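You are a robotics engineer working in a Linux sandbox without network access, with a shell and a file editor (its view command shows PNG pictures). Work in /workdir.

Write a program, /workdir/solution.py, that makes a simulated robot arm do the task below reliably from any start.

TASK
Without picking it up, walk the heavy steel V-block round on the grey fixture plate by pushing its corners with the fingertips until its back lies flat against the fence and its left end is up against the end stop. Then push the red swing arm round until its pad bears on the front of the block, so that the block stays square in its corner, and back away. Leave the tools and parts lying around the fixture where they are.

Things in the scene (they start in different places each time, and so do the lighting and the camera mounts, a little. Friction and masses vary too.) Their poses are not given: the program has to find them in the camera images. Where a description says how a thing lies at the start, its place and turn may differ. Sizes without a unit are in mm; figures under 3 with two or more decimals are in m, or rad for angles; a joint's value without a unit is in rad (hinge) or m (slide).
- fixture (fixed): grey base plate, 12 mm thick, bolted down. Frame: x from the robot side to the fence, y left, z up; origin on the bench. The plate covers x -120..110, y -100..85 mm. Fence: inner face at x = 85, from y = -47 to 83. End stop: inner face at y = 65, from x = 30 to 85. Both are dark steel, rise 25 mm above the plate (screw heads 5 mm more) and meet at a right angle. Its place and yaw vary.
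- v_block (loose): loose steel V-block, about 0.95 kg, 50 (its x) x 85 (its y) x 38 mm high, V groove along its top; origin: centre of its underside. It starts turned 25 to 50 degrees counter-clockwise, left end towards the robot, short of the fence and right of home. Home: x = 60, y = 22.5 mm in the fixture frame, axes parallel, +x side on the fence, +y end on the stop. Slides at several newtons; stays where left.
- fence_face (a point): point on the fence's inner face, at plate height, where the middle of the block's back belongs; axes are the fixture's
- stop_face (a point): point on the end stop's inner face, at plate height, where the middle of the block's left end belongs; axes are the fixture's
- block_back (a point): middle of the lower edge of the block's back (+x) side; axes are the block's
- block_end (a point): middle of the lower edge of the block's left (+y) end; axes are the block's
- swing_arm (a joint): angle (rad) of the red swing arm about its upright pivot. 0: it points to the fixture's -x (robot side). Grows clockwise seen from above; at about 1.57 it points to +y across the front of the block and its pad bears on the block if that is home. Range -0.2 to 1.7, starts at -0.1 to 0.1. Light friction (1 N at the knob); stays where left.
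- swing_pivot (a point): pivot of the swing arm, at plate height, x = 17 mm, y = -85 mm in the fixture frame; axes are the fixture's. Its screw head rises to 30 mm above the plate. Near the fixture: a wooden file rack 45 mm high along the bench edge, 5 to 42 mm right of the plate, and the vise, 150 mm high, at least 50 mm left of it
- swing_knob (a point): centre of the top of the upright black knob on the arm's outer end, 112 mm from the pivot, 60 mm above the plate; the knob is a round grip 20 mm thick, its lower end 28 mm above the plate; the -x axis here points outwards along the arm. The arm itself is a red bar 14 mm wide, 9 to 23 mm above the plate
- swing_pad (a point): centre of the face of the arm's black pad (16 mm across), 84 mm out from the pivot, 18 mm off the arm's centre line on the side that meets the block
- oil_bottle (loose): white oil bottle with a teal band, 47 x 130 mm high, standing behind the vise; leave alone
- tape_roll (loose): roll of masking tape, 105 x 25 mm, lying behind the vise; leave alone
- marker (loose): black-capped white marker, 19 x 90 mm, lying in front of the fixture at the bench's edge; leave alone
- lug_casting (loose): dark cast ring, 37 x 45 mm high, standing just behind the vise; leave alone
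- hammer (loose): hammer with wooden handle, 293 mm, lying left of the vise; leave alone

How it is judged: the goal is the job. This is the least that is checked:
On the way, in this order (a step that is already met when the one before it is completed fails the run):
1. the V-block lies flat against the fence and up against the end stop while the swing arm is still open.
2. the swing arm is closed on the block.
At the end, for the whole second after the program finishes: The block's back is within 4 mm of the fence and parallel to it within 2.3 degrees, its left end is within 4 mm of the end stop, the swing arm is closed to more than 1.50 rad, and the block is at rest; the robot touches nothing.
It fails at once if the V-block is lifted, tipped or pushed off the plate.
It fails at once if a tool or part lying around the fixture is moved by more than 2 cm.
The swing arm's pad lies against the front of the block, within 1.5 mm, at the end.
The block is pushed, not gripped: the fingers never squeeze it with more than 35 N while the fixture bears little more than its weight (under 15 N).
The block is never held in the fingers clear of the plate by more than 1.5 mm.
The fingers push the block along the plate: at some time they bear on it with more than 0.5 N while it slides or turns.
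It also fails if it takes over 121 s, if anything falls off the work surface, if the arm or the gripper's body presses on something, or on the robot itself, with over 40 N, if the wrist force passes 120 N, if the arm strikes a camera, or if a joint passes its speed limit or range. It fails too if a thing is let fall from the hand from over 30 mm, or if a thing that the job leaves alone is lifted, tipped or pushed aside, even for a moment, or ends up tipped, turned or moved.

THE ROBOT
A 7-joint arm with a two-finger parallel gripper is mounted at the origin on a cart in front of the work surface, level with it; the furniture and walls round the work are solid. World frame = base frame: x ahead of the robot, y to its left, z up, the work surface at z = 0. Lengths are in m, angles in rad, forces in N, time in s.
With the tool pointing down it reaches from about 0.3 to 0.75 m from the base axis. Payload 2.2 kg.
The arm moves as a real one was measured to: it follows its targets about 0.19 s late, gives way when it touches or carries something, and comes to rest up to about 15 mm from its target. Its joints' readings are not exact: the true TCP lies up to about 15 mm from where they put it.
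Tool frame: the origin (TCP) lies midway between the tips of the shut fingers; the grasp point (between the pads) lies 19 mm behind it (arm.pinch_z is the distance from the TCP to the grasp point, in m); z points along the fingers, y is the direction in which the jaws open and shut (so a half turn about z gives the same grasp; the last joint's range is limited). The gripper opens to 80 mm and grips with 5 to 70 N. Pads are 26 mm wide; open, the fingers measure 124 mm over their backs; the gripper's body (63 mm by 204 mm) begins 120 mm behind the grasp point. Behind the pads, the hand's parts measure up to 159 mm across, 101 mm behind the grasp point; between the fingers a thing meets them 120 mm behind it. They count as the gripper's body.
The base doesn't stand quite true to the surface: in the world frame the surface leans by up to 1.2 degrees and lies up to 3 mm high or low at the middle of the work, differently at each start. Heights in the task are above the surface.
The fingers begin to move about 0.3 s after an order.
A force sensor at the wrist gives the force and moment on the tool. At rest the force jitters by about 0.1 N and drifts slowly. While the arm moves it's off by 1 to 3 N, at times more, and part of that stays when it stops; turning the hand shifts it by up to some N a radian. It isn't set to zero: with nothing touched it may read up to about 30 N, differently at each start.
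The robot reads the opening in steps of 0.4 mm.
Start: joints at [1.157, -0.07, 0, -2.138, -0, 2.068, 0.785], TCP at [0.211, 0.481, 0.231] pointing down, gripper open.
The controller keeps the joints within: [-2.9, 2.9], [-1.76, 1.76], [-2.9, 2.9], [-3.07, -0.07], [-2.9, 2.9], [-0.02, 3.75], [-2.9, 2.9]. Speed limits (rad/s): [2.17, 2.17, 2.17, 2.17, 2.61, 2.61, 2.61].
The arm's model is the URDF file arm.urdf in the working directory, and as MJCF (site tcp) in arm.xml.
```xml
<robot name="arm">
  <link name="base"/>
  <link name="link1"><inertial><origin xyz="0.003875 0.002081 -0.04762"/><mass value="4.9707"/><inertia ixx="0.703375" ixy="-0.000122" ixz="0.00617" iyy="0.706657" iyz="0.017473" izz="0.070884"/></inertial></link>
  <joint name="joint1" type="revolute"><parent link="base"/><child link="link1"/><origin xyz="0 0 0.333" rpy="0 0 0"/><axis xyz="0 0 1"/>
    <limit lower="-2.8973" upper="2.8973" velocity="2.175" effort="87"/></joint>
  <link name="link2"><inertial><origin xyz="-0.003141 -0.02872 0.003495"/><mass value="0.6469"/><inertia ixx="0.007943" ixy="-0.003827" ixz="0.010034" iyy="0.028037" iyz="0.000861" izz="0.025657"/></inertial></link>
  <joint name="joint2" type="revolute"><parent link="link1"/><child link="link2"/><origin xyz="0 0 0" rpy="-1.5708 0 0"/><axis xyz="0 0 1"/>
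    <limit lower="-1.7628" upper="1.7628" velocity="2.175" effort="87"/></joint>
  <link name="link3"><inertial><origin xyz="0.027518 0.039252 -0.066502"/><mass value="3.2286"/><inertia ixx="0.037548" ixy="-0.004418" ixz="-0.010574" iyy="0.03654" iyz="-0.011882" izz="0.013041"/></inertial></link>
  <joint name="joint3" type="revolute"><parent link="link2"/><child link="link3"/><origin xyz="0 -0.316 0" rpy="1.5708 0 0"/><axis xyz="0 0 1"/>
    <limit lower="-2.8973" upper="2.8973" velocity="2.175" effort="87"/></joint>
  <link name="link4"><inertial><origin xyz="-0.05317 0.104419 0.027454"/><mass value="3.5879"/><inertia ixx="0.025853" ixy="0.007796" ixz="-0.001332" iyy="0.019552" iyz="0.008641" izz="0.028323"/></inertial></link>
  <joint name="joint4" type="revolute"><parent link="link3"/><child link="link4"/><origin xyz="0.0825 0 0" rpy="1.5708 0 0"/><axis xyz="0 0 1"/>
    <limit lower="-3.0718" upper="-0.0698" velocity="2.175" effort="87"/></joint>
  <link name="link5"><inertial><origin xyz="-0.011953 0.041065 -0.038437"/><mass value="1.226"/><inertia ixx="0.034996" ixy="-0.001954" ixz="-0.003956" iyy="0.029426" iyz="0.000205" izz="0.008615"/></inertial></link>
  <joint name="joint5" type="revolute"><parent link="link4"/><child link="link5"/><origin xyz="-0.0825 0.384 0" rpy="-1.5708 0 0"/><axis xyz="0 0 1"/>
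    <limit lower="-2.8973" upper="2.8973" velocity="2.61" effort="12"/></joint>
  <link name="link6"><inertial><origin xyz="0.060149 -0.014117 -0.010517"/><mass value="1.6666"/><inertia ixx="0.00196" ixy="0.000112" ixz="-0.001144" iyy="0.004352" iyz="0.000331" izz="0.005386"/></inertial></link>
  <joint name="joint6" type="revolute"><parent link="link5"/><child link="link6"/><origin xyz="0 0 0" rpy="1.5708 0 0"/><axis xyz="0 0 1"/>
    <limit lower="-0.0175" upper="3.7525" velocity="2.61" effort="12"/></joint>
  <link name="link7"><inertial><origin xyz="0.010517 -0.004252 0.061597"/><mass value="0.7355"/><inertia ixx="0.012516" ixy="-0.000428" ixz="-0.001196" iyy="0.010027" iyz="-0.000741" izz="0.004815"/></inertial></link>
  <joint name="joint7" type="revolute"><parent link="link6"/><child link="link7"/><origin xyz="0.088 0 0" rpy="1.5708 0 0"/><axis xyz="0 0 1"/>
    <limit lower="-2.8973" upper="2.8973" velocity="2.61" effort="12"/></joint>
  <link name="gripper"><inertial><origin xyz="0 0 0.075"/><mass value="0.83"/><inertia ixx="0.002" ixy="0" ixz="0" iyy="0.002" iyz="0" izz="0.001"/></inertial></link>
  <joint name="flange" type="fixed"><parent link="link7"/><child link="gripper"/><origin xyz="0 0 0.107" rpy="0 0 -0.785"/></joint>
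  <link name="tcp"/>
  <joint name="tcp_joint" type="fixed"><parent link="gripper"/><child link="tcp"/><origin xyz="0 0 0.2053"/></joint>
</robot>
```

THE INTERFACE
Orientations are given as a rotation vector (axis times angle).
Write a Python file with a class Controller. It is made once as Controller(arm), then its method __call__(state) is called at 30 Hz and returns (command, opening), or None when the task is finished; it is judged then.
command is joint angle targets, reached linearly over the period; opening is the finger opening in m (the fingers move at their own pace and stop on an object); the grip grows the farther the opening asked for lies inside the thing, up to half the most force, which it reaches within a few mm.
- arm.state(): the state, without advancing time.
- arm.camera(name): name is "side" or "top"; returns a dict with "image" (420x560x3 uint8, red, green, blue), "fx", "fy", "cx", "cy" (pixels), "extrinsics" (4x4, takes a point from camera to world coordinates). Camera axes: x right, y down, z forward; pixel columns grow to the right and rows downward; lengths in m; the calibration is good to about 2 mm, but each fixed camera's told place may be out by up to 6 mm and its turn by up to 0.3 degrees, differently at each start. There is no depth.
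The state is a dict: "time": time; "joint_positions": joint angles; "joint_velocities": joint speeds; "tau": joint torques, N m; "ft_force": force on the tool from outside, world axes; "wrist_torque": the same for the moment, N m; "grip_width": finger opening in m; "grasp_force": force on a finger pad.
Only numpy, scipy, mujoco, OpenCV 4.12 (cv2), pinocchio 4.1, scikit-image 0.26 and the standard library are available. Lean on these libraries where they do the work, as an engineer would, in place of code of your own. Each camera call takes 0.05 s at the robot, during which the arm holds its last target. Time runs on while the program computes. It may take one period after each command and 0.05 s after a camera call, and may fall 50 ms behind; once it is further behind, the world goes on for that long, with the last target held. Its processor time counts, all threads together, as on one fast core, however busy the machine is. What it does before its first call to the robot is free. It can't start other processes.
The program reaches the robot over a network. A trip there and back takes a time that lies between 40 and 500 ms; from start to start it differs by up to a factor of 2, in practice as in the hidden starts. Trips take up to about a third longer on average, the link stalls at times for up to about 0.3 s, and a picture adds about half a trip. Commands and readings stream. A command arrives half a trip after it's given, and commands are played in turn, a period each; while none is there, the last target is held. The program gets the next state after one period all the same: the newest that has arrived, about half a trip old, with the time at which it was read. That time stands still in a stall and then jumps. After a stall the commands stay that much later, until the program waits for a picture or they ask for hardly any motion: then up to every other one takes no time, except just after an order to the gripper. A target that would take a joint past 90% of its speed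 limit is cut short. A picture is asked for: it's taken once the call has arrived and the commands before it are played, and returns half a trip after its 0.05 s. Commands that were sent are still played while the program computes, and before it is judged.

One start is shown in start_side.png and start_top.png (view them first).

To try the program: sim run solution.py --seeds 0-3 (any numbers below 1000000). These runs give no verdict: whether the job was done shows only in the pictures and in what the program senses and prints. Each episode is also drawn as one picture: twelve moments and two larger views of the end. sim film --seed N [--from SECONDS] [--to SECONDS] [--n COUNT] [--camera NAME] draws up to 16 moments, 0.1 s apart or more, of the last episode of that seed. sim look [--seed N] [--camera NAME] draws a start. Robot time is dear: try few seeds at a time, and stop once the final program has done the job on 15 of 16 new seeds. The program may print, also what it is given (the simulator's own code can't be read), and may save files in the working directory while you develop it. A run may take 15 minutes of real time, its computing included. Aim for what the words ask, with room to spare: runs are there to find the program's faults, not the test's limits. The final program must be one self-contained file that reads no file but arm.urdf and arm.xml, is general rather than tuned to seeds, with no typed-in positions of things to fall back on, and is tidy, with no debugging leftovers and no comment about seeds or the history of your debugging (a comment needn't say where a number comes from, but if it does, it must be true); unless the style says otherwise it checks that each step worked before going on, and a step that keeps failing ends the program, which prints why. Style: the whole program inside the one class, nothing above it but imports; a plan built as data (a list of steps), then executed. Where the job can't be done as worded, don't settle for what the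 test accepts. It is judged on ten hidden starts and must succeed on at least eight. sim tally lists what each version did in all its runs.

View /workdir/start_side.png

View /workdir/start_top.png

```bash
cd /workdir; ls -la; cat arm.xml; sim --help; nproc; python -c "import sys; print(sys.version)"
```

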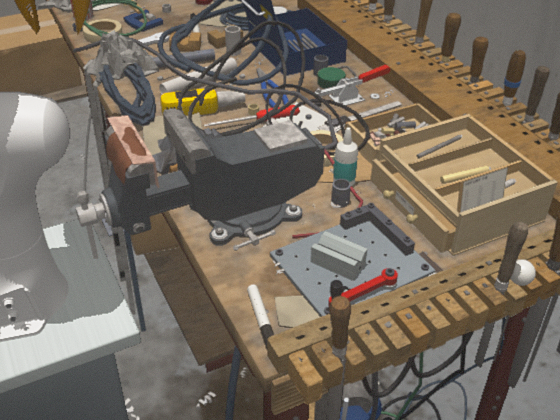

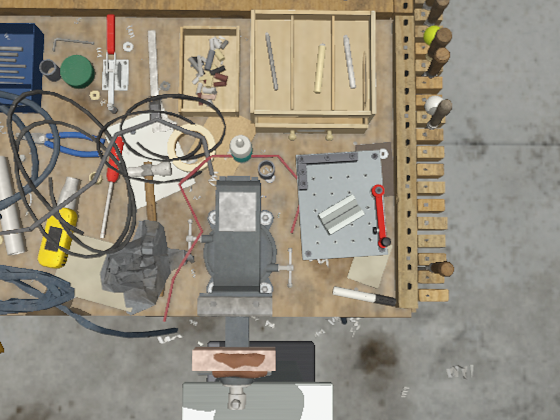

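```text
total 768
drwxr-xr-x  3 agent agent   4096 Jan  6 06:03 .
drwxr-xr-x 23 root  root    4096 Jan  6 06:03 ..
-rw-r--r--  1 agent agent   3568 Jan  1  1970 arm.urdf
-rw-r--r--  1 agent agent   2538 Jan  1  1970 arm.xml
drwxr-xr-x  2 agent agent   4096 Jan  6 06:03 pics
-rw-r--r--  1 agent agent 432751 Jan  1  1970 start_side.png
-rw-r--r--  1 agent agent 329871 Jan  1  1970 start_top.png
<mujoco model="arm">
  <compiler angle="radian" eulerseq="XYZ"/>
  <worldbody>
    <body name="link1" pos="0 0 0.333" euler="0 0 0">
      <joint name="joint1" axis="0 0 1" range="-2.8973 2.8973" armature="0.254"/>
      <inertial pos="0.003875 0.002081 -0.04762" mass="4.9707" fullinertia="0.703375 0.706657 0.070884 -0.000122 0.00617 0.017473"/>
      <body name="link2" pos="0 0 0" euler="-1.5708 0 0">
        <joint name="joint2" axis="0 0 1" range="-1.7628 1.7628" armature="0.169"/>
        <inertial pos="-0.003141 -0.02872 0.003495" mass="0.6469" fullinertia="0.007943 0.028037 0.025657 -0.003827 0.010034 0.000861"/>
        <body name="link3" pos="0 -0.316 0" euler="1.5708 0 0">
          <joint name="joint3" axis="0 0 1" range="-2.8973 2.8973" armature="0.118"/>
          <inertial pos="0.027518 0.039252 -0.066502" mass="3.2286" fullinertia="0.037548 0.03654 0.013041 -0.004418 -0.010574 -0.011882"/>
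          <body name="link4" pos="0.0825 0 0" euler="1.5708 0 0">
            <joint name="joint4" axis="0 0 1" range="-3.0718 -0.0698" armature="0.106"/>
            <inertial pos="-0.05317 0.104419 0.027454" mass="3.5879" fullinertia="0.025853 0.019552 0.028323 0.007796 -0.001332 0.008641"/>
            <body name="link5" pos="-0.0825 0.384 0" euler="-1.5708 0 0">
              <joint name="joint5" axis="0 0 1" range="-2.8973 2.8973" armature="0.0643"/>
              <inertial pos="-0.011953 0.041065 -0.038437" mass="1.226" fullinertia="0.034996 0.029426 0.008615 -0.001954 -0.003956 0.000205"/>
              <body name="link6" pos="0 0 0" euler="1.5708 0 0">
                <joint name="joint6" axis="0 0 1" range="-0.0175 3.7525" armature="0.0464"/>
                <inertial pos="0.060149 -0.014117 -0.010517" mass="1.6666" fullinertia="0.00196 0.004352 0.005386 0.000112 -0.001144 0.000331"/>
                <body name="link7" pos="0.088 0 0" euler="1.5708 0 0">
                  <joint name="joint7" axis="0 0 1" range="-2.8973 2.8973" armature="0.0324"/>
                  <inertial pos="0.010517 -0.004252 0.061597" mass="0.7355" fullinertia="0.012516 0.010027 0.004815 -0.000428 -0.001196 -0.000741"/>
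                  <body name="gripper" pos="0 0 0.107" euler="0 0 -0.785">
                    <inertial pos="0 0 0.075" mass="0.83" diaginertia="0.002 0.002 0.001"/>
                    <site name="tcp" pos="0 0 0.2053"/>
                  </body>
                </body>
              </body>
            </body>
          </body>
        </body>
      </body>
    </body>
  </worldbody>
</mujoco>usage: sim [-h] {run,look,film,tally} ...

positional arguments:
  {run,look,film,tally}

options:
  -h, --help            show this help message and exit
4
3.13.15 (main, Aug  5 2026, 12:25:43) [GCC 15.3.0]
```

```bash
cd /workdir; for c in run look film tally; do sim $c --help; done; ls pics; python -c "
import cv2
for n,(x0,y0,x1,y1) in dict(side=(250,180,460,340),top=(270,130,460,290)).items():
    im=cv2.imread(f'start_{n}.png');cv2.imwrite(f'/tmp/z_{n}.png',cv2.resize(im[y0:y1,x0:x1],None,fx=6,fy=6,interpolation=cv2.INTER_CUBIC))
"
```

View /tmp/z_side.png

View /tmp/z_top.png

```text
usage: sim run [-h] [--seeds SEEDS] [--film] program

positional arguments:
  program

options:
  -h, --help     show this help message and exit
  --seeds SEEDS
  --film
usage: sim look [-h] [--seed SEED] [--camera CAMERA]

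options:
  -h, --help       show this help message and exit
  --seed SEED
  --camera CAMERA
usage: sim film [-h] [--seed SEED] [--from START] [--to STOP] [--n N]
                [--camera CAMERA]

options:
  -h, --help       show this help message and exit
  --seed SEED
  --from START
  --to STOP
  --n N
  --camera CAMERA
usage: sim tally [-h] [program]

positional arguments:
  program

options:
  -h, --help  show this help message and exit
```

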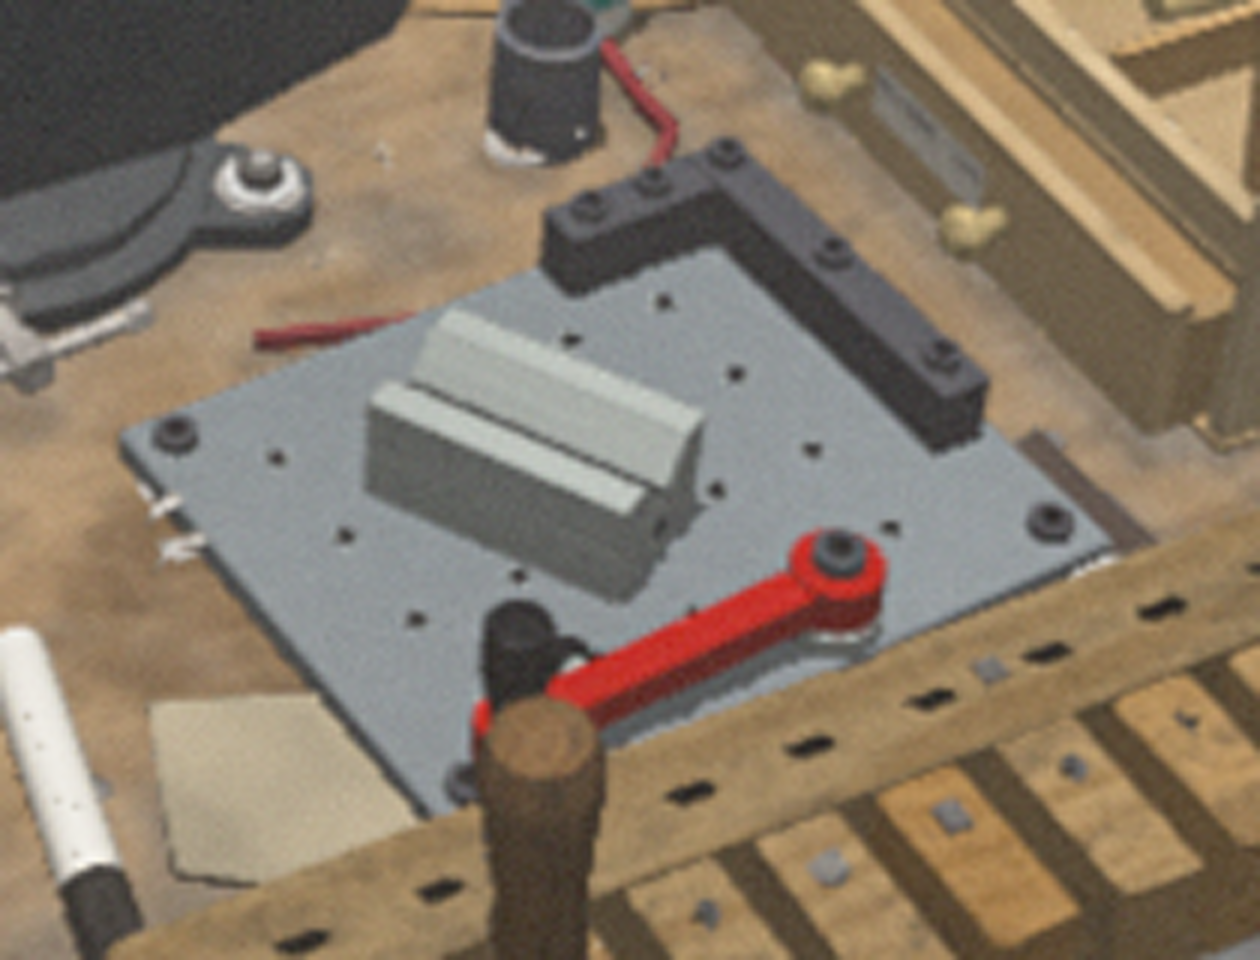

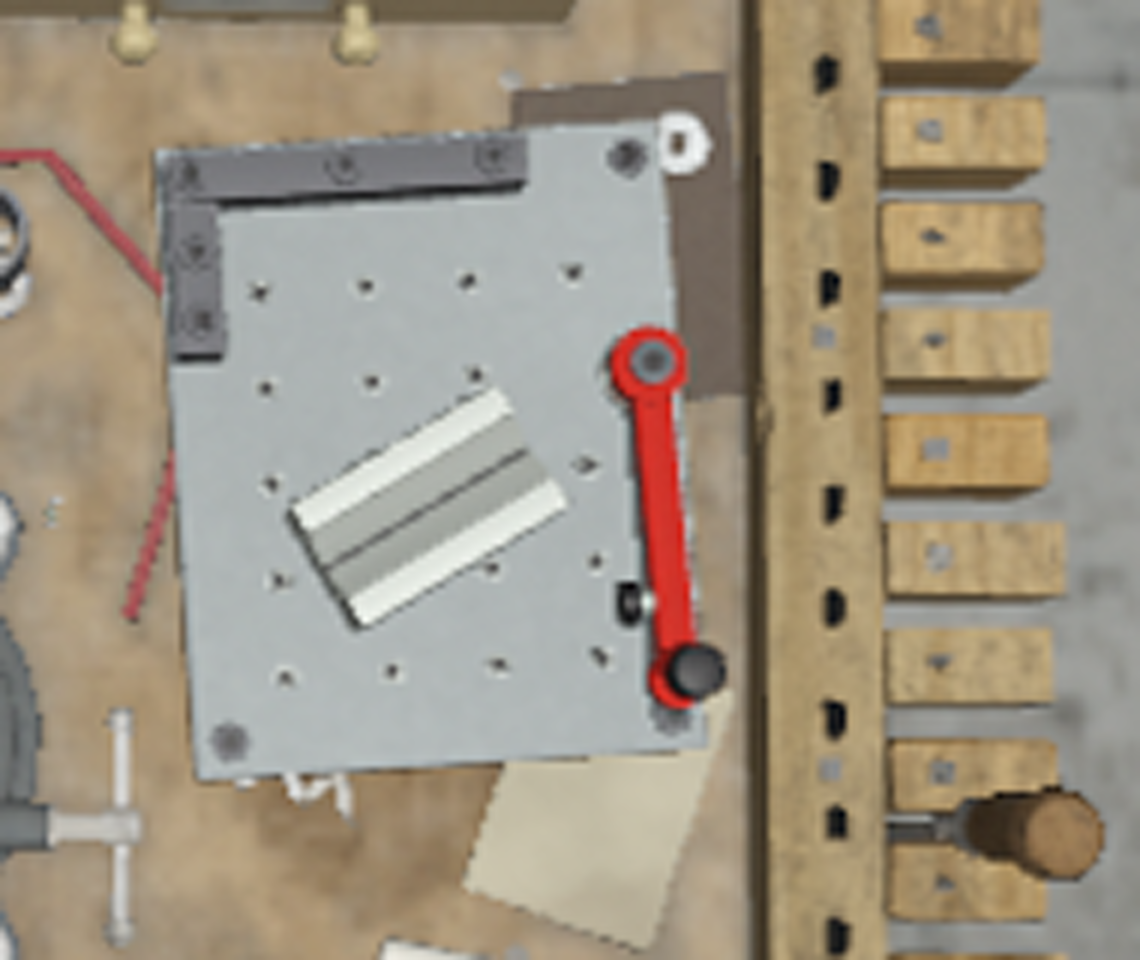

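```bash
cd /workdir; mkdir -p dev data; cat > dev/grab.py <<'E'
import numpy as np, pickle, time, os
class Controller:
    def __init__(s, arm):
        s.arm=arm; s.n=0
        print([a for a in dir(arm) if not a.startswith('_')], arm.pinch_z)
    def __call__(s, st):
        d={n:s.arm.camera(n) for n in('top','side')}
        d['st']=st
        k=len([f for f in os.listdir('data') if f.startswith('g')])
        pickle.dump(d,open(f'data/g{k}_{os.getpid()}.pkl','wb'))
        print(k,os.getpid(),st, s.arm.state()['time'])
        for n in('top','side'): print({a:b for a,b in d[n].items() if a!='image'})
        return None
E
time sim run dev/grab.py --seeds 0-9 | head -120; ls data pics
```

```text
seed 0: ran (2.18 s)
  peaks (forces smoothed over 0.04 s; joint_speed as a share of its limit): {'wrist_N': 0.02, 'joint_speed': 0.0}
  printed:
    ['Unreachable', 'camera', 'pinch_z', 'state'] 0.0189
    3 949 {'time': 0.0, 'joint_positions': array([ 1.15699538e+00, -7.11635916e-02,  9.07193020e-06, -2.14170780e+00,
           -2.29030068e-08,  2.06802580e+00,  7.85009189e-01]), 'joint_velocities': array([-0.00233223, -0.00088572, -0.00200746,  0.00039729,  0.00137356,
            0.00330965,  0.00035241]), 'tau': array([ -0.14017742, -28.29243461,  -0.199822  ,  22.9409743 ,
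             0.55812968,   2.45857048,   0.06367563]), 'ft_force': array([  5.65073079,  10.97508011, -18.39055468]), 'wrist_torque': array([ 0.26187877, -0.34460035, -0.12795366]), 'grasp_force': 0.0, 'grip_width': 0.080592} 0.7167
    {'fx': 640.9585896027465, 'fy': 640.9585896027465, 'cx': 275.84550245919246, 'cy': 224.2910042347994, 'extrinsics': array([[ 0.00266128, -0.99471169,  0.10267216,  0.36764631],
           [-0.99995341, -0.00169445,  0.00950272, -0.01507102],
           [-0.0092785 , -0.10269266, -0.99466986,  1.38256324],
           [ 0.        ,  0.        ,  0.        ,  1.        ]])}
    {'fx': 700.2821573891418, 'fy': 700.2821573891418, 'cx': 286.807515456691, 'cy': 193.2383952051317, 'extrinsics': array([[ 0.87093275, -0.31815026,  0.37450842, -0.00655075],
           [-0.4907451 , -0.52371672,  0.69634047, -0.94192069],
           [-0.02540458, -0.79025389, -0.61225272,  0.8767254 ],
           [ 0.        ,  0.        ,  0.        ,  1.        ]])}
seed 1: ran (2.07 s)
  peaks (forces smoothed over 0.04 s; joint_speed as a share of its limit): {'wrist_N': 0.06, 'joint_speed': 0.0}
  printed:
    ['Unreachable', 'camera', 'pinch_z', 'state'] 0.0189
    2 951 {'time': 0.0, 'joint_positions': array([ 1.15700106e+00, -7.11414659e-02,  1.12274430e-06, -2.14169879e+00,
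            1.54582184e-06,  2.06804088e+00,  7.84997693e-01]), 'joint_velocities': array([-0.00209547, -0.00047935,  0.00216345,  0.00170025,  0.00112458,
            0.00266041,  0.00098834]), 'tau': array([ -0.43624778, -27.81978478,  -0.50644292,  23.07088734,
             0.56155474,   2.50093996,   0.06376487]), 'ft_force': array([  1.66597026, -10.38131594,  -4.74005298]), 'wrist_torque': array([-0.11159773,  0.03051771, -0.12981209]), 'grasp_force': 0.0, 'grip_width': 0.080592} 0.6167
    {'fx': 640.9585896027465, 'fy': 640.9585896027465, 'cx': 275.84550245919246, 'cy': 224.2910042347994, 'extrinsics': array([[-0.01916392, -0.99789375,  0.06197417,  0.38973284],
           [-0.99979497,  0.01872128, -0.00771529, -0.00886458],
           [ 0.0065388 , -0.06210932, -0.99804793,  1.37699096],
           [ 0.        ,  0.        ,  0.        ,  1.        ]])}
    {'fx': 700.2821573891418, 'fy': 700.2821573891418, 'cx': 286.807515456691, 'cy': 193.2383952051317, 'extrinsics': array([[ 0.87831274, -0.32660002,  0.34914061,  0.0258356 ],
           [-0.47755375, -0.56487401,  0.67294856, -0.92611422],
           [-0.02256455, -0.7577927 , -0.6521051 ,  0.91601886],
           [ 0.        ,  0.        ,  0.        ,  1.        ]])}
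seed 2: ran (2.09 s)
  peaks (forces smoothed over 0.04 s; joint_speed as a share of its limit): {'wrist_N': 0.02, 'joint_speed': 0.0}
  printed:
    ['Unreachable', 'camera', 'pinch_z', 'state'] 0.0189
    1 952 {'time': 0.0, 'joint_positions': array([ 1.15700887e+00, -7.11617439e-02,  4.86887461e-06, -2.14171077e+00,
           -4.98810700e-06,  2.06804371e+00,  7.85001413e-01]), 'joint_velocities': array([ 0.00139768,  0.00084549,  0.00132977, -0.00162547,  0.00108004,
            0.00025475,  0.00032015]), 'tau': array([ -0.06762551, -28.39796032,  -0.12920142,  22.91110608,
             0.55981029,   2.44954689,   0.05821319]), 'ft_force': array([ -0.42146798,  -4.02297462, -15.7605748 ]), 'wrist_torque': array([ 0.15261189,  0.2152176 , -0.06090989]), 'grasp_force': 0.0, 'grip_width': 0.080592} 0.6833
    {'fx': 640.9585896027465, 'fy': 640.9585896027465, 'cx': 275.84550245919246, 'cy': 224.2910042347994, 'extrinsics': array([[-0.02928703, -0.99421645,  0.10332433,  0.34827667],
           [-0.99937666,  0.03116293,  0.01658778, -0.03737216],
           [-0.01971173, -0.10277412, -0.99450939,  1.40288781],
           [ 0.        ,  0.        ,  0.        ,  1.        ]])}
    {'fx': 700.2821573891418, 'fy': 700.2821573891418, 'cx': 286.807515456691, 'cy': 193.2383952051317, 'extrinsics': array([[ 0.87998881, -0.29883292,  0.36921346,  0.01265684],
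           [-0.47463326, -0.52290046,  0.70802427, -0.94458189],
           [-0.01851907, -0.79829443, -0.6019826 ,  0.88732921],
           [ 0.        ,  0.        ,  0.        ,  1.        ]])}
seed 3: ran (2.03 s)
  peaks (forces smoothed over 0.04 s; joint_speed as a share of its limit): {'wrist_N': 0.04, 'joint_speed': 0.0}
  printed:
    ['Unreachable', 'camera', 'pinch_z', 'state'] 0.0189
    0 953 {'time': 0.0, 'joint_positions': array([ 1.15700333e+00, -7.11608235e-02, -9.01638578e-07, -2.14170981e+00,
            9.31083072e-06,  2.06803607e+00,  7.85003140e-01]), 'joint_velocities': array([ 4.22975615e-04,  1.33944443e-03,  6.48004723e-06, -8.50754999e-04,
            1.45073807e-04, -1.03125918e-03, -2.53720270e-05]), 'tau': array([  0.44749842, -28.37054668,   0.41017474,  22.9101955 ,
             0.57198832,   2.45298168,   0.06320106]), 'ft_force': array([ 5.15550573, -0.06440976,  0.3961424 ]), 'wrist_torque': array([-0.0016372 , -0.07337988, -0.04094076]), 'grasp_force': 0.0, 'grip_width': 0.080592} 0.6167
    {'fx': 640.9585896027465, 'fy': 640.9585896027465, 'cx': 275.84550245919246, 'cy': 224.2910042347994, 'extrinsics': array([[-0.01235022, -0.99430196,  0.10588239,  0.34073946],
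           [-0.99987746,  0.01329894,  0.00825878, -0.02636368],
           [-0.00961985, -0.10576742, -0.99434436,  1.39390506],
           [ 0.        ,  0.        ,  0.        ,  1.        ]])}
    {'fx': 700.2821573891418, 'fy': 700.2821573891418, 'cx': 286.807515456691, 'cy': 193.2383952051317, 'extrinsics': array([[ 0.88557799, -0.25623597,  0.38742065, -0.02490662],
           [-0.46281997, -0.55745136,  0.68923556, -0.93974705],
           [ 0.03936123, -0.78967785, -0.61225778,  0.88132988],
           [ 0.        ,  0.        ,  0.        ,  1.        ]])}
seed 4: ran (2.46 s)
  peaks (forces smoothed over 0.04 s; joint_speed as a share of its limit): {'wrist_N': 0.02, 'joint_speed': 0.0}
  printed:
    ['Unreachable', 'camera', 'pinch_z', 'state'] 0.0189
    6 985 {'time': 0.0, 'joint_positions': array([ 1.15700254e+00, -7.11410161e-02,  3.13153077e-06, -2.14168947e+00,
            2.59411918e-06,  2.06803749e+00,  7.84990676e-01]), 'joint_velocities': array([-0.00076078, -0.00106139, -0.00113217,  0.00090991,  0.0011197 ,
           -0.00035373, -0.00010036]), 'tau': array([ -0.28423034, -27.8228346 ,  -0.35424459,  23.06925468,
             0.55976314,   2.50639575,   0.05679829]), 'ft_force': array([-12.78135614,  -1.02927182,  -3.88900834]), 'wrist_torque': array([ 0.0274528 ,  0.38426068, -0.13636852]), 'grasp_force': 0.0, 'grip_width': 0.080592} 1.0167
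    {'fx': 640.9585896027465, 'fy': 640.9585896027465, 'cx': 275.84550245919246, 'cy': 224.2910042347994, 'extrinsics': array([[-0.03274304, -0.99509771,  0.09331901,  0.38527194],
           [-0.99942076,  0.03173205, -0.01229745, -0.00731822],
           [ 0.00927596, -0.09366761, -0.99556031,  1.37614731],
           [ 0.        ,  0.        ,  0.        ,  1.        ]])}
    {'fx': 700.2821573891418, 'fy': 700.2821573891418, 'cx': 286.807515456691, 'cy': 193.2383952051317, 'extrinsics': array([[ 0.87868995, -0.29784126,  0.37308785,  0.01049683],
           [-0.47733772, -0.56002423,  0.67714221, -0.92261702],
           [ 0.00725735, -0.77308696, -0.63425853,  0.9197655 ],
           [ 0.        ,  0.        ,  0.        ,  1.        ]])}
seed 5: ran (2.29 s)
  peaks (forces smoothed over 0.04 s; joint_speed as a share of its limit): {'wrist_N': 0.03, 'joint_speed': 0.0}
  printed:
    ['Unreachable', 'camera', 'pinch_z', 'state'] 0.0189
    4 988 {'time': 0.0, 'joint_positions': array([ 1.15700372e+00, -7.11694722e-02,  1.91427927e-06, -2.14172149e+00,
            3.85341567e-06,  2.06802759e+00,  7.84988997e-01]), 'joint_velocities': array([-0.00115401, -0.00177645,  0.00058737,  0.00020959,  0.00097278,
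           -0.00255705, -0.001321  ]), 'tau': array([ -0.19943983, -28.44037313,  -0.26686515,  22.89275421,
             0.5527684 ,   2.44520262,   0.06608491]), 'ft_force': array([  2.55903544, -12.92620004,  -2.51026428]), 'wrist_torque': array([-0.7606224 , -0.25540251,  0.56124931]), 'grasp_force': 0.0, 'grip_width': 0.080592} 0.875
    {'fx': 640.9585896027465, 'fy': 640.9585896027465, 'cx': 275.84550245919246, 'cy': 224.2910042347994, 'extrinsics': array([[-0.01981561, -0.99367835,  0.11050192,  0.34407607],
           [-0.99968647,  0.02138404,  0.0130265 , -0.0360648 ],
           [-0.01530712, -0.11020915, -0.99379054,  1.40094044],
           [ 0.        ,  0.        ,  0.        ,  1.        ]])}
    {'fx': 700.2821573891418, 'fy': 700.2821573891418, 'cx': 286.807515456691, 'cy': 193.2383952051317, 'extrinsics': array([[ 0.89099641, -0.29293715,  0.34686197,  0.02200854],
           [-0.45331517, -0.53174694,  0.71536742, -0.95251175],
           [-0.0251149 , -0.7946276 , -0.60657747,  0.87654675],
           [ 0.        ,  0.        ,  0.        ,  1.        ]])}
seed 6: ran (2.33 s)
  peaks (forces smoothed over 0.04 s; joint_speed as a share of its limit): {'wrist_N': 0.03, 'joint_speed': 0.0}
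  printed:
    ['Unreachable', 'camera', 'pinch_z', 'state'] 0.0189
    5 991 {'time': 0.0, 'joint_positions': array([ 1.15699493e+00, -7.11533904e-02,  1.73824809e-06, -2.14170119e+00,
           -6.67533934e-06,  2.06804474e+00,  7.84998927e-01]), 'joint_velocities': array([ 7.69102623e-05, -1.22699437e-03, -1.52354888e-03, -1.64516951e-04,
           -3.92786516e-05, -8.57827248e-04,  2.95914393e-04]), 'tau': array([ -0.41747352, -27.95542228,  -0.49535005,  23.03018622,
             0.55154392,   2.49041314,   0.06041161]), 'ft_force': array([-5.776202  , 14.5687897 ,  1.63122706]), 'wrist_torque': array([0.38360677, 0.14697967, 0.04666899]), 'grasp_force': 0.0, 'grip_width': 0.080592} 0.8833
    {'fx': 640.9585896027465, 'fy': 640.9585896027465, 'cx': 275.84550245919246, 'cy': 224.2910042347994, 'extrinsics': array([[ 0.02376027, -0.99629263,  0.08268275,  0.37136267],
           [-0.99969888, -0.02317114,  0.00807754, -0.03559126],
           [-0.00613174, -0.08284978, -0.99654318,  1.40697609],
           [ 0.        ,  0.        ,  0.        ,  1.        ]])}
    {'fx': 700.2821573891418, 'fy': 700.2821573891418, 'cx': 286.807515456691, 'cy': 193.2383952051317, 'extrinsics': array([[ 0.88497488, -0.29707256,  0.35856289,  0.00899703],
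           [-0.46554922, -0.54939543,  0.69385055, -0.94033744],
           [-0.00913115, -0.78096899, -0.62450305,  0.91450844],
           [ 0.        ,  0.        ,  0.        ,  1.        ]])}
seed 7: ran (2.34 s)
  peaks (forces smoothed over 0.04 s; joint_speed as a share of its limit): {'wrist_N': 0.04, 'joint_speed': 0.0}
  printed:
    ['Unreachable', 'camera', 'pinch_z', 'state'] 0.0189
    7 994 {'time': 0.0, 'joint_positions': array([ 1.15699690e+00, -7.11653208e-02,  4.60898151e-07, -2.14172516e+00,
            2.86415952e-06,  2.06802748e+00,  7.84998630e-01]), 'joint_velocities': array([ 0.00015317,  0.00038669,  0.00172489, -0.00180606,  0.00049087,
            0.0009048 , -0.00097989]), 'tau': array([ 7.06840838e-02, -2.85178159e+01,  1.57779284e-03,  2.28831783e+01,
            5.58487295e-01,  2.43333769e+00,  6.38143937e-02]), 'ft_force': array([  3.05468488, -10.23868164,   1.14734829]), 'wrist_torque': array([-0.22834028, -0.06058914,  0.01842491]), 'grasp_force': 0.0, 'grip_width': 0.080592} 0.8917
data:
g0_953.pkl
g1_952.pkl
g2_951.pkl
g3_949.pkl
g4_988.pkl
g5_991.pkl
g6_985.pkl
g7_994.pkl
g8_1018.pkl
g9_1017.pkl

pics:

real	0m37.719s
user	0m0.038s
sys	0m0.001s
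```

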